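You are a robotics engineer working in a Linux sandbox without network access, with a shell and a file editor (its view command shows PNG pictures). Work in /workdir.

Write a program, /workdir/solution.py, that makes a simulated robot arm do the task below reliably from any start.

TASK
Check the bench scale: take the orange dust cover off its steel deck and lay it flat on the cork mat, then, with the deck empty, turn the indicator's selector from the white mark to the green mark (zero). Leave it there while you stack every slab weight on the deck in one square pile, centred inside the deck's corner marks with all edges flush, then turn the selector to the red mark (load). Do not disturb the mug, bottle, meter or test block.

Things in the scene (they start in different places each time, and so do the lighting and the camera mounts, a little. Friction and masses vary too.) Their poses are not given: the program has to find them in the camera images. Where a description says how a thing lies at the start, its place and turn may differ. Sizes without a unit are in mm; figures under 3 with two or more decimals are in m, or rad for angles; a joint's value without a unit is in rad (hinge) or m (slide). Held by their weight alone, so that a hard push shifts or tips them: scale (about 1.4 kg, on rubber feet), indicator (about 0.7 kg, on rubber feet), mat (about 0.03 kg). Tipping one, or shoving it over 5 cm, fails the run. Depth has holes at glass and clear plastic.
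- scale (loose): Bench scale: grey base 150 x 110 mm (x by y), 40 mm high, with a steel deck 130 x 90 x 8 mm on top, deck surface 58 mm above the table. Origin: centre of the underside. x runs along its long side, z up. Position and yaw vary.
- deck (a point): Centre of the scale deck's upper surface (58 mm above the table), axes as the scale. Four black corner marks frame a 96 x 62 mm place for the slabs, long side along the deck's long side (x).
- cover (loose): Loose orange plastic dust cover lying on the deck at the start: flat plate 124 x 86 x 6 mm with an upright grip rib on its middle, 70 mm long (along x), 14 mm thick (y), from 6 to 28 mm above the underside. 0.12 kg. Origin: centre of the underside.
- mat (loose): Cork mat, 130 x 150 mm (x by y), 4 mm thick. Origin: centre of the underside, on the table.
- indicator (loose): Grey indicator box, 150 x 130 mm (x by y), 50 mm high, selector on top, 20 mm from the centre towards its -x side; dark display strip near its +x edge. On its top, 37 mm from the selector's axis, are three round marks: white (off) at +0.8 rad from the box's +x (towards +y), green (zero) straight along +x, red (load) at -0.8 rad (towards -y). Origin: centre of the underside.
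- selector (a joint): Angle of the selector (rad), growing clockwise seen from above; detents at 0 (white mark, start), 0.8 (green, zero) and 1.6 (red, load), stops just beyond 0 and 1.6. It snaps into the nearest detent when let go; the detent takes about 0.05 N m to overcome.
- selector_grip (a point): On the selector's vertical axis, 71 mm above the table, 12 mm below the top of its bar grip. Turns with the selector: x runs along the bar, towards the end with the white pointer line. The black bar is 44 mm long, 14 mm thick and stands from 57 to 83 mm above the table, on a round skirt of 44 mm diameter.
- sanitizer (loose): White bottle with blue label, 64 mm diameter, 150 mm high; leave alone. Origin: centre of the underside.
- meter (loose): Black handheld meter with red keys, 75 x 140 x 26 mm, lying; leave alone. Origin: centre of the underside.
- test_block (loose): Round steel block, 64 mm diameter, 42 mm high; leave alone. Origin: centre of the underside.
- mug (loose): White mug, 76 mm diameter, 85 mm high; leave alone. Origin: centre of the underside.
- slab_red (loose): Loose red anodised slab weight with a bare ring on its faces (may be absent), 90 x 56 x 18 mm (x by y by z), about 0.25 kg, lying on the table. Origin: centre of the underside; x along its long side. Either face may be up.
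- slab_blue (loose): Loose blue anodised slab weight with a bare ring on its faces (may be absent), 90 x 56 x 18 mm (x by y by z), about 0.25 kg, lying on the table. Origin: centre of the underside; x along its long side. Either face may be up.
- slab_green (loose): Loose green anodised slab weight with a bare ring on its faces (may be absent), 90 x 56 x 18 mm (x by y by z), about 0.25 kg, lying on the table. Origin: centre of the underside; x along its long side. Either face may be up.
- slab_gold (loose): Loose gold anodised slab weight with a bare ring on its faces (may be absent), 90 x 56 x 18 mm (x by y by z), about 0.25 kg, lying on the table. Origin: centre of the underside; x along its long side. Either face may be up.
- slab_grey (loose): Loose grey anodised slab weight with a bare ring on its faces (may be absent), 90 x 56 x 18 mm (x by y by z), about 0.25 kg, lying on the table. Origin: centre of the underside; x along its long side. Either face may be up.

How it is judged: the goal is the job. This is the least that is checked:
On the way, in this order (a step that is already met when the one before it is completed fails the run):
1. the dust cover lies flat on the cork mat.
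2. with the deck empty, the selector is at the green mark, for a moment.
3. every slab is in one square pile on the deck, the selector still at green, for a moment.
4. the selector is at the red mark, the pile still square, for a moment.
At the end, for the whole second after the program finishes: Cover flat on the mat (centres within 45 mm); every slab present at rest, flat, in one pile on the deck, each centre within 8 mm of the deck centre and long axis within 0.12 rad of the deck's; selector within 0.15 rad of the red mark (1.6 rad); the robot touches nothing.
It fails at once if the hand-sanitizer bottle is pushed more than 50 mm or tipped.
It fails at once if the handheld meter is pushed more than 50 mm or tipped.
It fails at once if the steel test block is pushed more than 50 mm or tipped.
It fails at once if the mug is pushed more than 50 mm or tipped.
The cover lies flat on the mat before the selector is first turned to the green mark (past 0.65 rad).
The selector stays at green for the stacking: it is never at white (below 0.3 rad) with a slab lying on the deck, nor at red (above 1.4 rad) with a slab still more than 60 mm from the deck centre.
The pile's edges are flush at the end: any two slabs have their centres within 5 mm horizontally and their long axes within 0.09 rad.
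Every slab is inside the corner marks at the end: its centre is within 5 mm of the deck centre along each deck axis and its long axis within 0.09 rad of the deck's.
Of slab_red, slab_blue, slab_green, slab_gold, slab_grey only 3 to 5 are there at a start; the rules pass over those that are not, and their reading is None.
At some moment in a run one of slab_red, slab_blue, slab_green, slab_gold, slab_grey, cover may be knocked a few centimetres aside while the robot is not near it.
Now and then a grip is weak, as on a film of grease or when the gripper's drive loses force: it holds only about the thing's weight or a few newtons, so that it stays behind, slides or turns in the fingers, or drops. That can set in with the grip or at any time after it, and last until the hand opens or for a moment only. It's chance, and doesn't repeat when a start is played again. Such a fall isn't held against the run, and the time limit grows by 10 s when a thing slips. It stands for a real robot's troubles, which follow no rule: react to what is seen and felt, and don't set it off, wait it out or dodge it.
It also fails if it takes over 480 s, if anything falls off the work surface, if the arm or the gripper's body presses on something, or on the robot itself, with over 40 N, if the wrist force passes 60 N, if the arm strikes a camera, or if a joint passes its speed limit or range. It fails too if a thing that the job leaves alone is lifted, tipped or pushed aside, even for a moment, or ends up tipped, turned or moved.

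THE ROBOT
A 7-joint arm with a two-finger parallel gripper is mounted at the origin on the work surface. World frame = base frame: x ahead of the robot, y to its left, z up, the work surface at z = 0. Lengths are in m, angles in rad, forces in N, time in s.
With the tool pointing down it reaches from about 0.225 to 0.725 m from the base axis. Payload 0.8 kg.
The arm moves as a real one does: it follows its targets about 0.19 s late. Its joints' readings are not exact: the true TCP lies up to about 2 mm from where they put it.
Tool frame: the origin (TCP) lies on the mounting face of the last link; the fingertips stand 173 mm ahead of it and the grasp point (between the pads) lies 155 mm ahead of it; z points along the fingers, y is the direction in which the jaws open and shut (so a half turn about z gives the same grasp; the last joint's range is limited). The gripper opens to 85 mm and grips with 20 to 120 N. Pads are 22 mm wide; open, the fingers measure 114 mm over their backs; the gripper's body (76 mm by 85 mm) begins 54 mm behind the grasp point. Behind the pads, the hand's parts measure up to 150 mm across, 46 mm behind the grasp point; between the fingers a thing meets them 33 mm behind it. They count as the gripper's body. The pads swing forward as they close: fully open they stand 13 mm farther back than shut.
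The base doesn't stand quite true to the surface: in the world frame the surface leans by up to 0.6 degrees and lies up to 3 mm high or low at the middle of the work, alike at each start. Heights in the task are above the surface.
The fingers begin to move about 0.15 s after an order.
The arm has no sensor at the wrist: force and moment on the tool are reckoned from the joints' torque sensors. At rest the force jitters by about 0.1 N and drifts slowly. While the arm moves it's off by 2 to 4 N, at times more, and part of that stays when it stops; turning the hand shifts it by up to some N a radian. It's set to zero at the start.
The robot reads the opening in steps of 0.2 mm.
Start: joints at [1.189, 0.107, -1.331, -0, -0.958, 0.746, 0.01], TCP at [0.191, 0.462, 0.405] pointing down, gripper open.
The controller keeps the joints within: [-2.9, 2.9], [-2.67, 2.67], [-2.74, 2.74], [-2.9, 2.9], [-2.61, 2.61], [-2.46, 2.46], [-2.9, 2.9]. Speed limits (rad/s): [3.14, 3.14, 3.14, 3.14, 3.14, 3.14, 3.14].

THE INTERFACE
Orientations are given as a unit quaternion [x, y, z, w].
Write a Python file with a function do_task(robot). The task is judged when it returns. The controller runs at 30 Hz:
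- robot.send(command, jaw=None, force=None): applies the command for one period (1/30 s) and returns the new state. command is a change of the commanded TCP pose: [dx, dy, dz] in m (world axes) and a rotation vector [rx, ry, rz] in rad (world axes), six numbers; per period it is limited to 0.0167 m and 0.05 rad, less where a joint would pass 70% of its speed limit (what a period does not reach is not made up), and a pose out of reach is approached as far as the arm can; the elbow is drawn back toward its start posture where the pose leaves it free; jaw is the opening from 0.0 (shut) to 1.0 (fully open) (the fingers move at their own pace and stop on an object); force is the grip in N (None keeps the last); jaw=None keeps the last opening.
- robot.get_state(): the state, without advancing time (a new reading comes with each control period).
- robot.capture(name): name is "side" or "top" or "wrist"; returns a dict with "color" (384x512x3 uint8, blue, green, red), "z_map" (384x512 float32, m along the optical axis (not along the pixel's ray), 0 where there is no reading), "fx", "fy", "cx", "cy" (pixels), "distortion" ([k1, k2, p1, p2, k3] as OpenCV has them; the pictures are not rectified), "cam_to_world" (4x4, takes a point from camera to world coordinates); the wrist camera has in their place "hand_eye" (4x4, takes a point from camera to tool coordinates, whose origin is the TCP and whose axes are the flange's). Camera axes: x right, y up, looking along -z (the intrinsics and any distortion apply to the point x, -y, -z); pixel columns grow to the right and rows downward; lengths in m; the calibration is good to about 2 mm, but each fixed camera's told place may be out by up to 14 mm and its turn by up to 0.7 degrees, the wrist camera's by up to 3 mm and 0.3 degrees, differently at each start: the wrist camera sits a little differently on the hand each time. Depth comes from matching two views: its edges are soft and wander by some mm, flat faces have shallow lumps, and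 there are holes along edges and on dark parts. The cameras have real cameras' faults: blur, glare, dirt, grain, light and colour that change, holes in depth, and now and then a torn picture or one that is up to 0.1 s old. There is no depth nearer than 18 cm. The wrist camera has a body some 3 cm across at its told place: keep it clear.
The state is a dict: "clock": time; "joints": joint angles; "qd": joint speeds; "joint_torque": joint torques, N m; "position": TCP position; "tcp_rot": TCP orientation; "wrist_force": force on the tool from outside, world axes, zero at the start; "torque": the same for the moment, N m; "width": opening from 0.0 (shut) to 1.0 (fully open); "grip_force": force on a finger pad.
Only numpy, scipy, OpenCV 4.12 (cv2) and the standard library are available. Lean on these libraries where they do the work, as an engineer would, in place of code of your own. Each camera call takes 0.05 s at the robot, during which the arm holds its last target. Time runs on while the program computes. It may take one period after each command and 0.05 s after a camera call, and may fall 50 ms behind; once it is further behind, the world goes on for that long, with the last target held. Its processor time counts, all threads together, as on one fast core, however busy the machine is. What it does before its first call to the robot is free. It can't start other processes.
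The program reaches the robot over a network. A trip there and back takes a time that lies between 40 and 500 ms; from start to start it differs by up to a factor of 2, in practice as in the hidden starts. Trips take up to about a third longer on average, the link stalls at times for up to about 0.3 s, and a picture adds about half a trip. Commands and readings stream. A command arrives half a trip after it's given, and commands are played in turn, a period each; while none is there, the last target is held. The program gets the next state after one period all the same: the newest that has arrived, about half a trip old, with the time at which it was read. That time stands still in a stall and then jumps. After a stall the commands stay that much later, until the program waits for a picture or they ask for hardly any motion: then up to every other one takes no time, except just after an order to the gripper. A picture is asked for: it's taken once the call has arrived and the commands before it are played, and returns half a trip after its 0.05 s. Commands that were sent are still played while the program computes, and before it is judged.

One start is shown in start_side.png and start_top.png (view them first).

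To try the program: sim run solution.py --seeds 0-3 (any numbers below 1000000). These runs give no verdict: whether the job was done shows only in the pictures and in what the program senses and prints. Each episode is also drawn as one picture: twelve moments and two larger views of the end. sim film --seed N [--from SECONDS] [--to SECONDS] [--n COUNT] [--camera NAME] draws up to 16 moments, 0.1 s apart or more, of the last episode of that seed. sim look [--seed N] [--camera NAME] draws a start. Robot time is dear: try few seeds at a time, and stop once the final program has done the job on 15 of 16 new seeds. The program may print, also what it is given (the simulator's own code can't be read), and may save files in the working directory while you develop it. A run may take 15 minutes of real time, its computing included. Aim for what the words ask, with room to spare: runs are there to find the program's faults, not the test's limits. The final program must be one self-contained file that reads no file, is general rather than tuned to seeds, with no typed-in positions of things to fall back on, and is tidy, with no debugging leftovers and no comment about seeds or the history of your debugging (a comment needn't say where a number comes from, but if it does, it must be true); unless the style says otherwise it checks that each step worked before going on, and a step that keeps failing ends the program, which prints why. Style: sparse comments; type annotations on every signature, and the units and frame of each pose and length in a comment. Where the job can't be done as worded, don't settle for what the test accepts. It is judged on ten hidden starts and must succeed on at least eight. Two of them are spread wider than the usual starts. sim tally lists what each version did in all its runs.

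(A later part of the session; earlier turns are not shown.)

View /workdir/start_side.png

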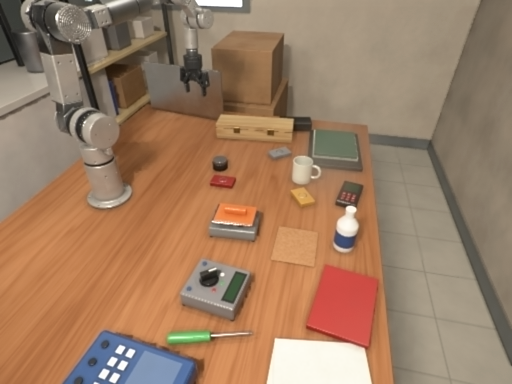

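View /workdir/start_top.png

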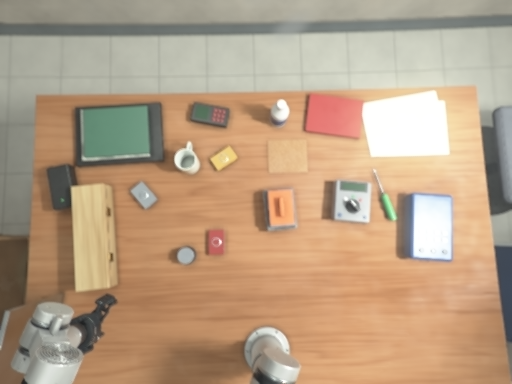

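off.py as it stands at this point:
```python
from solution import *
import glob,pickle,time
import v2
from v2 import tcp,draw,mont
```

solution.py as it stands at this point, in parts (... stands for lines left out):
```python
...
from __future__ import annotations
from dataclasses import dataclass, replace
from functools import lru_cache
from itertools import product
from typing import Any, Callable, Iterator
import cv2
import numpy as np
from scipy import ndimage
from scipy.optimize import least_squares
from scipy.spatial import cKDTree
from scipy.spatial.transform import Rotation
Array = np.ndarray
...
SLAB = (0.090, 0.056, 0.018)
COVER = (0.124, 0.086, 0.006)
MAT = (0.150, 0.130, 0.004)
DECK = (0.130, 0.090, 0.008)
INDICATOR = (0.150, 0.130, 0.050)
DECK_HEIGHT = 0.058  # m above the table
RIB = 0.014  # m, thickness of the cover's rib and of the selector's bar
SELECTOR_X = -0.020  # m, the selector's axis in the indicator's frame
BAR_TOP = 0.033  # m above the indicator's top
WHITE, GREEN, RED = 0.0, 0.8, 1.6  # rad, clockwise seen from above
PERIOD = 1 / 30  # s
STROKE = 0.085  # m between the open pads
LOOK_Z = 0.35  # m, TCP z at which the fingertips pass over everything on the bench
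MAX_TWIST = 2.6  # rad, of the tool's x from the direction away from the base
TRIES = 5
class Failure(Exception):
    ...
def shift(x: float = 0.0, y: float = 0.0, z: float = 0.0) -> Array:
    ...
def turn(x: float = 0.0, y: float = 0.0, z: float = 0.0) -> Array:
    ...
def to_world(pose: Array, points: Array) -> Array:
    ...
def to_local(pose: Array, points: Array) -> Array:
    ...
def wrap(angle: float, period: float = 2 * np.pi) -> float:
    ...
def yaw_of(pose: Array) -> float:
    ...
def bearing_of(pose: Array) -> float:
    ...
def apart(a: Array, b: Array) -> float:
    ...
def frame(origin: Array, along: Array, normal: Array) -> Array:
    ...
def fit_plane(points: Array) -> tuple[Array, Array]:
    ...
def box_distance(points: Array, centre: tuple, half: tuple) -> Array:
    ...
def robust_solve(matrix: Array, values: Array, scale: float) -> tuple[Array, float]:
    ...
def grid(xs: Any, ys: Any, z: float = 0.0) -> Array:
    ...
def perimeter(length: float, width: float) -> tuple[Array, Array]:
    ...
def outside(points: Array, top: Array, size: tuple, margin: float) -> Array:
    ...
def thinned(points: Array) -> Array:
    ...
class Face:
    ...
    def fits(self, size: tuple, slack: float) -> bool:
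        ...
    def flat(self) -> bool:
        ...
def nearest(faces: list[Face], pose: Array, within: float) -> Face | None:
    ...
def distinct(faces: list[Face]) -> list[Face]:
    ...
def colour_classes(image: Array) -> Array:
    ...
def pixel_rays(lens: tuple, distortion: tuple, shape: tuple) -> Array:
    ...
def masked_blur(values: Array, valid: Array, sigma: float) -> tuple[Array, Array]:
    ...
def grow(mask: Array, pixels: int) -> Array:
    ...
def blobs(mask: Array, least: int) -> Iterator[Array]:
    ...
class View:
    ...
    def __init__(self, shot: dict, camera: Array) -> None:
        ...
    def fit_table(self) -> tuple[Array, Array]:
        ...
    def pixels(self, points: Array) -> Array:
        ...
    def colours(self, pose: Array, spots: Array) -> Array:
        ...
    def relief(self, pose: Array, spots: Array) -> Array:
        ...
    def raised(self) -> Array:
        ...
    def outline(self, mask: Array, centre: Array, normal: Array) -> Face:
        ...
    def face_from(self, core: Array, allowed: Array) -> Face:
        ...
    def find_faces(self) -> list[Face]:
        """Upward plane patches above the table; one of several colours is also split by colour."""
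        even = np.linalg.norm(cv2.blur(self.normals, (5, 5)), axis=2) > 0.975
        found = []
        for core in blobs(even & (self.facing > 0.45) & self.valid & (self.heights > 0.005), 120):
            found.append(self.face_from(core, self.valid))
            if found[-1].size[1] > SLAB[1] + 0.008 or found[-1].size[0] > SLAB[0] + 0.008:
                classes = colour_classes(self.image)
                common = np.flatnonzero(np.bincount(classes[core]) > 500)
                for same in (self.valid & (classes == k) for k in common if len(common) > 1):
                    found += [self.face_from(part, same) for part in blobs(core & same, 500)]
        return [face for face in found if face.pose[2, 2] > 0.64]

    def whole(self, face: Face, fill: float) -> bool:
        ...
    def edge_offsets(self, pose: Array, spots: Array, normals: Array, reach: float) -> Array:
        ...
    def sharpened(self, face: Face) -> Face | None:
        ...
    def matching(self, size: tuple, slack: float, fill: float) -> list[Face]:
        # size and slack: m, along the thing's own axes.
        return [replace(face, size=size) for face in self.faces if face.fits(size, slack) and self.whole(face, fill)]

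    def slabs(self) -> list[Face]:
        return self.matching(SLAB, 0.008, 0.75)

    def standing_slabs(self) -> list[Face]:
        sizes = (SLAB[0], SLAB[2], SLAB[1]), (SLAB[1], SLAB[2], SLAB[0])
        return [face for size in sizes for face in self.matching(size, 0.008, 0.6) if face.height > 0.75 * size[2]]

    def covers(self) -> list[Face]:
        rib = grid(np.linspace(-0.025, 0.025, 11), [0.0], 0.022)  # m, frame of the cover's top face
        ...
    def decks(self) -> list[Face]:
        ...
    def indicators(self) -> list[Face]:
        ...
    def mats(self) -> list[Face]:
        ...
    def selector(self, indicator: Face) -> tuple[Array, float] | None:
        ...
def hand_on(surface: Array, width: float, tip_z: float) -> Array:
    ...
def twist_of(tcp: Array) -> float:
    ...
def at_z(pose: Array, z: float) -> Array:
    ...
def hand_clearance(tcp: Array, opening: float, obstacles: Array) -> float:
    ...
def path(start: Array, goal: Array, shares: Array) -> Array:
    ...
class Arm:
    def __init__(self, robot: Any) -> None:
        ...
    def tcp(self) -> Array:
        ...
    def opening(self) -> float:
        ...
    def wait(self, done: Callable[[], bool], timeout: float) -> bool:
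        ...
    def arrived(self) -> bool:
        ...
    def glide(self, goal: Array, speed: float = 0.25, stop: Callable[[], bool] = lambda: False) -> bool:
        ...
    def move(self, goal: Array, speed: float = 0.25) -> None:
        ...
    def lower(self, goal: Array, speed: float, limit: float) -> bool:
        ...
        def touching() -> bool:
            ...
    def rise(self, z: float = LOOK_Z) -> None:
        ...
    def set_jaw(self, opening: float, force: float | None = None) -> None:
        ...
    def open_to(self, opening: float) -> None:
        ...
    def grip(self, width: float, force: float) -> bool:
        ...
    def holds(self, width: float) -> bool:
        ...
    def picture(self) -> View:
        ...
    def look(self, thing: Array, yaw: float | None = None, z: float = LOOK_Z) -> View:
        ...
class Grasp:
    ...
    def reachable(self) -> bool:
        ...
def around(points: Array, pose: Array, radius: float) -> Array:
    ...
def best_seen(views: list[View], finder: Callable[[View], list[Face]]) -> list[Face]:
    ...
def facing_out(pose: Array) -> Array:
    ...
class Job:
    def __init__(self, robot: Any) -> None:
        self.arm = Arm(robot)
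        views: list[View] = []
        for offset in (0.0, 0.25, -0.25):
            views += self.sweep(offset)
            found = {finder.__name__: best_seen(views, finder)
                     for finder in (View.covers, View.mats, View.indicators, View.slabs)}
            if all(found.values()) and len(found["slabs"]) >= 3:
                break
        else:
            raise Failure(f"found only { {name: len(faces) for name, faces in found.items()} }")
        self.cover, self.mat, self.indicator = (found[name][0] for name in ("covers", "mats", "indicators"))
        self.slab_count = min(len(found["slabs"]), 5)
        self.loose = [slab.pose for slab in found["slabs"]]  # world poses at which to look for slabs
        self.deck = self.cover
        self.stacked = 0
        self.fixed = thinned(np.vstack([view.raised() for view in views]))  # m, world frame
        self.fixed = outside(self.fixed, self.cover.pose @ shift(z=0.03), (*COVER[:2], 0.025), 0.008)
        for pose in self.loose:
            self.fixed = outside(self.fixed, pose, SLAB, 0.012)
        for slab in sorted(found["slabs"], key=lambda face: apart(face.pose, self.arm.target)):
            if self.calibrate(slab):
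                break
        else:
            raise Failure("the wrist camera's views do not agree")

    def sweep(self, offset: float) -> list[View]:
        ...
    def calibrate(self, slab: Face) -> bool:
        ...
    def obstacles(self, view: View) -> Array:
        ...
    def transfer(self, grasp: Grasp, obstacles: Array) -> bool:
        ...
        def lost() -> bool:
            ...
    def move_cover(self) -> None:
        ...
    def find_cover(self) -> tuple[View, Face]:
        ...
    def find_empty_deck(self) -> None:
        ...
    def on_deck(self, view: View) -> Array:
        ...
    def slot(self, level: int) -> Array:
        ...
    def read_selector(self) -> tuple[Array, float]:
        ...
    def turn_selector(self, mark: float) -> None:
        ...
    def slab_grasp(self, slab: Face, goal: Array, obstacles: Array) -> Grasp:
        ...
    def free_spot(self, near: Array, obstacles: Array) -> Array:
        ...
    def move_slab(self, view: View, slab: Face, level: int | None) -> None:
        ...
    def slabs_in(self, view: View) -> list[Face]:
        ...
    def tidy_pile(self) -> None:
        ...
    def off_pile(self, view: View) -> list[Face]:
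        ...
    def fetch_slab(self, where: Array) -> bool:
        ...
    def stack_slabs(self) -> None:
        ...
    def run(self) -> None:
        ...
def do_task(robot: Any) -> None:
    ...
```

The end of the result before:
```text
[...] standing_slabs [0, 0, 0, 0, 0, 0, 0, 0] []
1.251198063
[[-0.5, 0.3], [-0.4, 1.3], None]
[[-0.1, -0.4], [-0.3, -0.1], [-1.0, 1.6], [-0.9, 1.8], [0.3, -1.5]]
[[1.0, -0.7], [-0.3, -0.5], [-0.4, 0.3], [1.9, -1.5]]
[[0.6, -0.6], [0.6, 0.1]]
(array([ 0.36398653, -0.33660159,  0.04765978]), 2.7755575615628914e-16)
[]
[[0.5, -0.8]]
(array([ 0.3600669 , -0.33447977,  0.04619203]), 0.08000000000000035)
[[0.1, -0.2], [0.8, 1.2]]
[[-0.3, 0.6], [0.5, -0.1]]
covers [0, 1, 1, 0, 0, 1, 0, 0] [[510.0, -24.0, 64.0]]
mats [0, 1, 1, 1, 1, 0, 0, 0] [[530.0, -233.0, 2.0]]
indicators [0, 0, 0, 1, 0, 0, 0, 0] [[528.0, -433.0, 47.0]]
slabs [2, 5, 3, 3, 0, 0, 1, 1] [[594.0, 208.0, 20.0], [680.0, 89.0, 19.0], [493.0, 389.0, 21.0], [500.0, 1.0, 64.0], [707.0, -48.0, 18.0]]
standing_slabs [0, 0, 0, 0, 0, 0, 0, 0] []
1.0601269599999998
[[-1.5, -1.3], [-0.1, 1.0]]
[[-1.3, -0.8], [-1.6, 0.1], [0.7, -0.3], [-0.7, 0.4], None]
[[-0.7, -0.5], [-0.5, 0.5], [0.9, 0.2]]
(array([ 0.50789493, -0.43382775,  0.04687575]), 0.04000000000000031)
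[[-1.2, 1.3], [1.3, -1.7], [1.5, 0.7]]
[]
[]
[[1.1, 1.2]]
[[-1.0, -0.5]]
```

```bash
cd /workdir; cat > ed.py <<'E'
def rep(*pairs):
    s=open('solution.py').read()
    for a,b in zip(pairs[::2],pairs[1::2]):
        assert s.count(a)==1,(s.count(a),a)
        s=s.replace(a,b)
    open('solution.py','w').write(s)
    open('dev.py','w').write(s+open('devtail.py').read())
E
python3 - <<'E'
from ed import rep
rep('''                    found += [self.face_from(part, same) for part in blobs(core & same, 500)]
''','''                    parts = [self.face_from(part, same) for part in blobs(core & same, 500)]
                    found += [part for part in parts if part.fits(SLAB, 0.008) and self.sharpened(replace(part, size=SLAB))]
''','one of several colours is also split by colour','slabs that touch are told apart by colour',
'''    def standing_slabs(''','''    def table_slabs(self) -> list[Face]:
        return [face for face in self.slabs() if face.flat and abs(face.height - SLAB[2]) < 0.005]

    def standing_slabs(''',
'View.indicators, View.slabs)','View.indicators, View.table_slabs)')
s=open('solution.py').read().replace('found["slabs"]','found["table_slabs"]');open('solution.py','w').write(s);rep()
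E
sim run dev.py --seeds 1
```

```text
seed 1: ran (273.2 s, 5.17 s of it while the program computed)
  peaks (forces smoothed over 0.04 s; joint_speed as a share of its limit): {'wrist_N': 12.82, 'joint_speed': 0.42}
  printed:
    29.1 calib True [ 0.5  1.2 -0. ] slabs 5
    33.0 cover to mat 376.8 h 64.2
    45.0 transfer ok [527.1 130.5 242.8] [ 660.2 -222.3  186.4] open 40 clear 32.6
    48.0 cover to mat 0.6 h 9.5
    50.8    deck [528.2 132.3  58.8] 0.310 
    54.0 selector 0.00 [ 362.6 -338.    47. ] -0.543
    64.7 selector 0.82 [ 362.7 -337.6   47.1] -0.542
    78.0  contact at dz 5.4 (v=0.006)
    78.9 transfer ok [575.5  21.  173.3] [528.1 130.6 231.9] open 63 clear 6.7
    80.9    deck [527.1 132.8  58.8] 0.308 top [ 2.2 -0.2 18.3] yaw 0.008 
    90.2 transfer ok [529.5 131.6 232.2] [527.  131.  231.9] open 74 clear 1.6
    92.2    deck [529.1 132.4  58.8] 0.310 top [ 0.4  2.3 18.3] yaw -0.009 
    101.4 transfer ok [528.6 133.1 232.2] [529.  130.7 231.9] open 74 clear 1.6
    103.3    deck [528.3 132.2  58.8] 0.310 top [ 0.6  0.7 18.2] yaw 0.019 UNSHARP
    117.5 transfer ok [531.8 280.7 174.9] [528.1 130.3 249.9] open 74 clear 43.6
    119.5    deck [528.3 132.2  58.8] 0.309 top [ 0.1  0.7 36. ] yaw 0.003 
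    135.3 transfer ok [688.3 131.2 174.6] [504.1 122.5 267.8] open 74 clear 9.0
    137.0    deck [528.1 132.4  58.8] 0.311 top [ 2.   0.8 54.1] yaw 0.013 
    146.1 transfer ok [529.6 131.7 268. ] [527.9 130.4 267.9] open 74 clear 35.4
    148.0    deck [528.  132.2  58.8] 0.310 top [ 1.2  0.7 54.1] yaw 0.012 
    164.6 transfer ok [320.9 331.1 174.4] [527.9 129.9 285.9] open 74 clear 42.4
    166.3    deck [528.2 132.3  58.8] 0.310 top [-2.5  1.1 72.2] yaw -0.001 
    175.5 transfer ok [525.3 130.3 286.1] [528.1 130.  285.9] open 74 clear 54.4
    177.3    deck [528.  132.2  58.8] 0.311 top [ 4.4 -0.  72.2] yaw 0.003 
    186.5 transfer ok [531.8 131.2 286.1] [527.8 130.  285.9] open 74 clear 54.2
    188.2    deck [528.3 132.3  58.8] 0.310 top [-2.9  0.7 72.1] yaw -0.004 
    197.4  contact at dz 3.6 (v=0.006)
    198.3 transfer ok [525.1 129.8 286. ] [528.1 130.1 285.9] open 74 clear 53.5
    200.1    deck [528.1 132.3  58.8] 0.311 
    201.1    deck [526.  131.6  58.8] 0.309 
    202.7    deck [527.5 132.1  58.8] 0.308 
    204.3    deck [528.3 132.3  58.8] 0.311 
    205.2    deck [526.3 131.8  58.8] 0.310 top [ 6.1  0.1 72. ] yaw 0.017 
    214.4 transfer ok [532.1 131.4 285.9] [526.1 129.5 285.9] open 74 clear 54.3
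    216.1    deck [528.6 132.4  58.8] 0.309 
    217.6    deck [528.4 132.4  58.8] 0.310 top [-3.6  0.2 72.1] yaw -0.006 
    226.9 transfer ok [523.4 126.4 285.9] [528.2 130.1 285.9] open 74 clear 53.9
    228.7    deck [528.  132.2  58.8] 0.310 
    229.6    deck [527.4 132.1  58.8] 0.309 top [ 5.5  0.1 72.1] yaw 0.011 
    238.9 transfer ok [532.3 131.7 286. ] [527.3 129.8 285.9] open 74 clear 54.3
    240.7    deck [528.8 132.5  58.8] 0.310 top [-3.6  0.6 72.1] yaw -0.005 
    249.8 transfer ok [525.  129.7 286. ] [528.7 130.2 285.9] open 74 clear 54.1
    251.5    deck [527.9 132.2  58.8] 0.309 top [ 4.1 -0.  72.2] yaw 0.003 
    260.7 transfer ok [531.6 131.5 286.1] [527.7 130.  285.9] open 74 clear 54.1
    262.4    deck [528.1 132.3  58.8] 0.309 top [-2.8  0.7 72.2] yaw 0.003 
    271.5 transfer ok [525.  129.8 286.1] [528.  130.  285.9] open 74 clear 54.7
    Stopped: the pile cannot be made square.
    data/r_72003.pkl
seed 1 drawn, picture: /workdir/pics/film_5_1.png
1 run
```

```bash
cd /workdir; cat >> off.py <<'E'
np.set_printoptions(precision=1,suppress=True,linewidth=170)
def load(n): return pickle.load(open(f'data/r_{n}.pkl','rb'))
def at(d,t):
    x=min(d['views'],key=lambda v:abs(v[0]-t));return View(x[2],x[3])
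E
python3 - <<'E'
from off import *
d=load(72003);ims=[]
for t in(50.8,80.9,92.2,103.3,166.3,177.3,188.2,200.1,205.2):
    v=at(d,t);fs=[v.sharpened(x) or x for x in v.slabs()]
    ims.append(draw(v,[],3)[90:570,520:1020])
    print(t,[(np.array(f.size)*1e3,round(f.height*1e3),to_local(d['deck'],f.pose[:3,3])*1e3) for f in v.faces if f.height>.05 and apart(f.pose,d['deck'])<.03])
mont(ims,3)
E
```

View /workdir/m.png

```text
50.8 [(array([129. ,  89.4]), 58, array([ 0.2, -0.1,  0. ]))]
80.9 [(array([128.3,  89.6]), 58, array([ 1.5, -0.1,  0.1])), (array([89.8, 55.3]), 76, array([ 2.4,  0.7, 18.3]))]
92.2 [(array([129.4,  89.2]), 58, array([0.4, 0.2, 0.1])), (array([88.1, 55.7]), 76, array([ 1. ,  1.4, 18.3]))]
103.3 [(array([128.7,  89.2]), 58, array([ 0.6, -0. ,  0.1])), (array([90. , 55.5]), 76, array([ 0.7,  0.6, 18.2]))]
166.3 [(array([88.3, 54.7]), 130, array([-0.4,  0.8, 72.2]))]
177.3 [(array([88.6, 54.9]), 130, array([ 3.4,  0.8, 72.2]))]
188.2 [(array([88.1, 54.8]), 130, array([-0.6,  0.8, 72.1]))]
200.1 [(array([88.9, 55. ]), 130, array([ 2.7,  0.7, 72.2]))]
205.2 [(array([88.7, 54.8]), 130, array([ 3.6,  0.9, 72. ]))]
```

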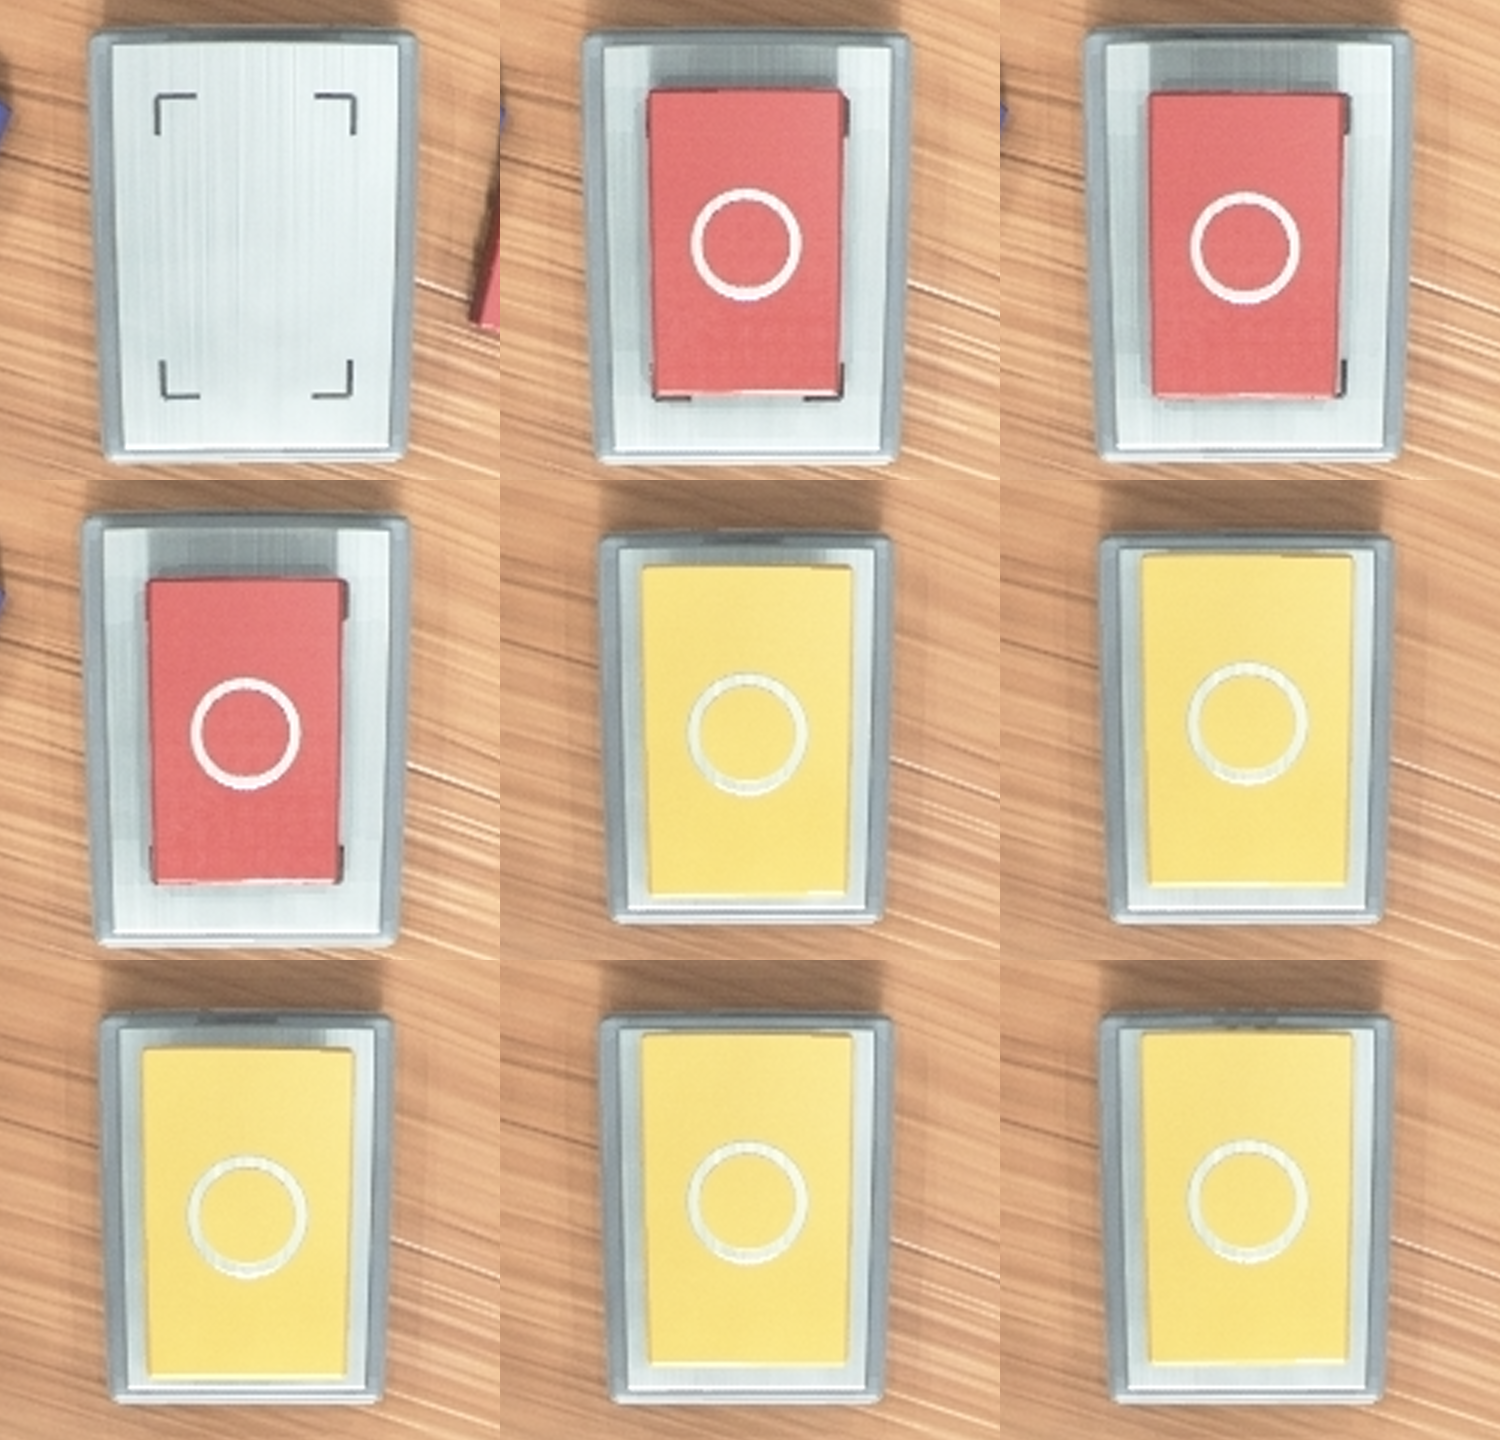

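```bash
cd /workdir; python3 - <<'E'
from off import *
d=load(72003);L=np.array(d['log'])
v=at(d,50.8);xs=np.arange(.044,.052,.0005)
for s in(1,-1):print(v.colours(d['deck'],grid(s*xs,[.025])).mean(1), v.colours(d['deck'],grid([.042],s*(xs-.017))).mean(1))
print(v.colours(d['deck'],grid([.048],np.arange(.015,.034,.001))).mean(1))
for t in(103.3,119.5,148):
  v=at(d,t);s=max(v.slabs(),key=lambda f:f.height);a=np.linspace(0,6.28,48);sp=np.c_[np.cos(a),np.sin(a),0*a]
  c=max(product(np.arange(-.002,.002,.0002),repeat=2),key=lambda c:v.colours(s.pose@shift(*c),sp*.0148).mean())
  print(np.array(c)*1e3,np.array([v.colours(s.pose@shift(*c),sp*r).mean() for r in np.arange(.012,.018,.0005)]))
for e in d['ev'][:20]:
    m=(L[:,0]>=e[1])&(L[:,0]<=e[2]+.8);x=L[m][::6]
    print(e[1],e[4],'\n dz',(x[:,3]-e[3])*1e3,'\n fz',x[:,6]-x[0,6])
    if e[1]<80: print(' w',x[:,7]*85,x[:,8])
E
```

```text
[221.2 221.2 220.3 219.4 219.4 203.8 144.5 115.7 127.3 162.9 214.6 225.8 224.5 223.6 222.9 223.2] [225.3 226.5 227.5 220.2 173.9 136.5 115.8 131.4 181.1 206.3 220.3 222.1 222.  223.1 224.  224. ]
[229.5 229.5 204.6 179.1 147.6 118.2 170.7 221.1 226.7 232.  232.2 232.3 232.  231.7 232.4 233. ] [239.1 240.7 241.4 207.  158.  138.8 125.5 167.1 204.9 226.  239.7 238.8 238.5 238.9 240.3 242.2]
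[226.2 231.1 229.5 173.5 123.1 125.9 131.2 125.1 123.7 123.1 127.3 136.4 136.9 137.  132.8 170.1 217.8 224.4 221.9 221.6]
[-0.2 -0.2] [163.6 179.5 209.7 234.8 243.  244.1 241.6 226.4 192.1 164.5 157.1 156.6]
[-0.8 -0.2] [158.5 173.2 198.8 226.8 241.1 244.3 242.5 224.4 191.5 165.1 154.4 154.6]
[-0.2 -0.4] [159.  178.2 207.5 231.5 237.9 238.6 238.  223.2 190.5 160.8 151.3 149.6]
35.5 0.02 
 dz [24.7 24.  23.9 23.6 20.7 16.5 10.3  4.5  1.   0.  -0.2 -0.2  0.1] 
 fz [ 0.   0.4  0.6  0.6 -0.  -2.   1.6  1.2 -0.3 -0.5 -0.7 -0.9 -0.8]
 w [40.1 40.1 40.1 40.1 40.1 40.1 40.1 40.1 40.1 40.1 40.1 32.9 12.9] [ 0.   0.   0.   0.   0.   0.   0.   0.   0.   0.   0.   0.  44.2]
42.1 0.006 
 dz [11.8 10.7 10.6 10.3  9.8  8.5  6.9  5.   3.7  1.6  0.5  0.4  0.4 -0.2] 
 fz [ 0.  -0.2 -0.3 -0.8 -1.1 -0.7 -1.  -0.9 -1.8 -0.1  1.   1.2  0.7 -1.2]
 w [13.4 13.4 13.4 13.4 13.4 13.4 13.4 13.4 13.4 13.4 13.4 13.4 14.8 39.7] [17.9 17.9 17.9 17.9 17.9 17.9 17.9 17.9 17.9 17.9 17.9 18.1  0.   0. ]
57.3 0.02 
 dz [28.5 28.  27.8 27.4 24.8 21.  14.6  9.9  4.2  0.8  0.  -0.2 -0.2 -0.1] 
 fz [ 0.   1.   1.5  1.9  1.9  0.   0.1  1.3  0.6  0.5  0.7  0.8  0.4 -2.2]
 w [40.1 40.1 40.1 40.1 40.1 40.1 40.1 40.1 40.1 40.1 40.1 40.1 26.8 13.2] [ 0.   0.   0.   0.   0.   0.   0.   0.   0.   0.   0.   0.   0.  28.5]
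70.5 0.02 
 dz [25.  24.1 23.9 23.5 20.8 16.7  9.8  4.3  1.7  0.  -0.1 -0.2  0.2] 
 fz [ 0.  -1.1 -1.  -0.6 -1.3 -0.9  0.7  0.7 -0.1  1.6  1.9  1.7  1.5]
 w [63.1 63.1 63.1 63.1 63.1 63.1 63.1 63.1 63.1 63.1 63.1 58.4 54.5] [ 0.   0.   0.   0.   0.   0.   0.   0.   0.   0.   0.   0.  47.4]
75.3 0.006 
 dz [11.3 10.6 10.4 10.2  9.6  8.6  6.9  6.   5.4  5.3  5.3  5.3  5.3  5.3  5.3  5.3  5.3  3.6] 
 fz [ 0.   1.8  1.8  1.8  0.2 -0.4  0.1  2.7  6.8 12.6 14.5 12.1 10.3  9.7  9.5  9.5  9.5  0.7]
 w [54.3 54.3 54.3 54.3 54.3 54.3 54.3 54.3 54.3 54.3 54.3 54.3 54.3 54.3 54.3 54.3 54.3 63.1] [49.3 49.3 49.3 49.3 49.3 49.3 49.3 49.5 50.  50.6 50.9 50.6 50.4 50.4 50.4 50.4 50.4  0. ]
83.6 0.02 
 dz [24.5 24.  23.8 23.5 20.7 16.3 11.1  5.7  1.3  0.  -0.1 -0.2  0.8] 
 fz [ 0.  -0.3  0.5  0.6  0.8  1.2  1.   1.1  1.   1.5  1.2  1.   0.4]
87.3 0.006 
 dz [10.3 10.6 10.6 10.3 10.1  9.7  8.3  6.   3.9  2.5  0.9  0.9  0.9 -0.8] 
 fz [ 0.   0.2  0.2  0.4 -0.8 -0.3 -0.2  0.2  0.2 -0.3  3.2  4.1  6.4  1.4]
94.9 0.02 
 dz [24.6 24.  23.8 22.8 19.7 13.9  8.3  3.4  0.7 -0.1 -0.2 -0.2  0.2] 
 fz [ 0.   0.9  0.7 -0.5 -2.1 -0.2 -0.9 -0.6 -0.4  0.2  0.5  0.1  0.9]
98.5 0.006 
 dz [ 9.5 10.  10.1 10.2 10.2 10.   8.2  5.   3.4  2.   1.   0.9  0.9 -1.2] 
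 fz [ 0.   0.8  0.4  0.7  0.8 -0.2  0.4  1.5  1.5  1.7  3.7  5.7  8.   4.3]
109.1 0.02 
 dz [24.8 24.3 23.9 23.6 20.5 15.2  9.5  3.9  0.9 -0.  -0.2 -0.2  0.3] 
 fz [ 0.  -0.3 -0.4 -0.2 -1.3 -1.5  0.7  0.1  0.7  1.1  1.5  0.9 -1.3]
114.7 0.006 
 dz [11.4 10.5 10.4 10.2  9.6  8.3  6.8  5.   3.6  1.7  0.9  0.9 -0.1 -0.4] 
 fz [ 0.  -0.4 -0.8 -0.4  0.9 -0.7 -0.1  1.6  1.1  0.1  0.9  3.5  2.6  3.2]
126.1 0.02 
 dz [24.5 23.6 23.2 21.9 19.2 14.   7.3  2.6  0.5 -0.1 -0.3 -0.6] 
 fz [ 0.   0.4  0.3 -0.9  0.1  0.   0.5  1.  -0.4 -0.4 -1.  -1.4]
132.4 0.006 
 dz [11.2 10.5 10.3 10.1  9.3  7.9  6.5  5.9  3.2  2.5  1.1  0.4  0.4  0.2] 
 fz [ 0.  -0.8 -0.4 -0.8 -0.2 -0.9 -1.  -1.1  0.  -0.8 -1.8  0.9  1.7  1.1]
139.7 0.02 
 dz [24.5 24.1 23.8 23.2 20.1 15.1  8.6  3.4  0.6 -0.  -0.2 -0.2  0.2] 
 fz [ 0.   0.1  0.3 -0.1 -1.1 -0.2 -0.4  0.2  0.1  0.6  0.3  0.3 -1.6]
143.3 0.006 
 dz [ 9.4  9.8 10.1 10.2 10.2 10.2  8.8  5.8  3.7  2.1  0.8  0.8  0.8 -0.1] 
 fz [ 0.  -0.5 -0.4 -0.2 -0.3  0.1  1.8  1.9  2.3  2.9  3.   5.9  7.7  5.1]
155.6 0.02 
 dz [24.5 24.  23.8 23.  20.1 14.3  9.2  3.4  0.5 -0.1 -0.2 -0.2] 
 fz [ 0.   0.4  0.5  0.8  0.2 -0.2  1.5  1.1  1.   0.7  0.9  0.4]
161.7 0.006 
 dz [11.3 10.7 10.5 10.3  9.9  9.   7.5  5.7  3.8  2.7  0.9  0.9  0.9 -0.6] 
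 fz [ 0.  -1.7 -1.2 -1.7 -1.7 -1.2 -1.5 -1.5 -1.4  0.4  1.5  3.3  4.6  2.7]
169.0 0.02 
 dz [24.4 24.  23.8 23.1 20.2 15.7  9.4  3.8  0.9 -0.  -0.2 -0.2  0.1] 
 fz [ 0.   0.1  0.6  0.4  1.1 -0.3 -0.   0.3  1.  -0.8 -0.8 -0.7  7.1]
172.8 0.006 
 dz [10.4 10.1 10.2 10.1  9.8  9.5  6.6  4.7  2.8  1.4  0.9  0.9 -0.3] 
 fz [0.  1.7 1.6 2.1 2.5 1.8 2.9 2.7 1.6 2.1 3.  5.2 5.1]
180.0 0.02 
 dz [24.3 23.9 23.8 22.9 19.9 14.5  8.3  3.6  0.6 -0.  -0.2 -0.2] 
 fz [0.  0.4 0.6 1.6 0.9 2.7 1.5 2.3 3.1 1.7 1.8 1.7]
```

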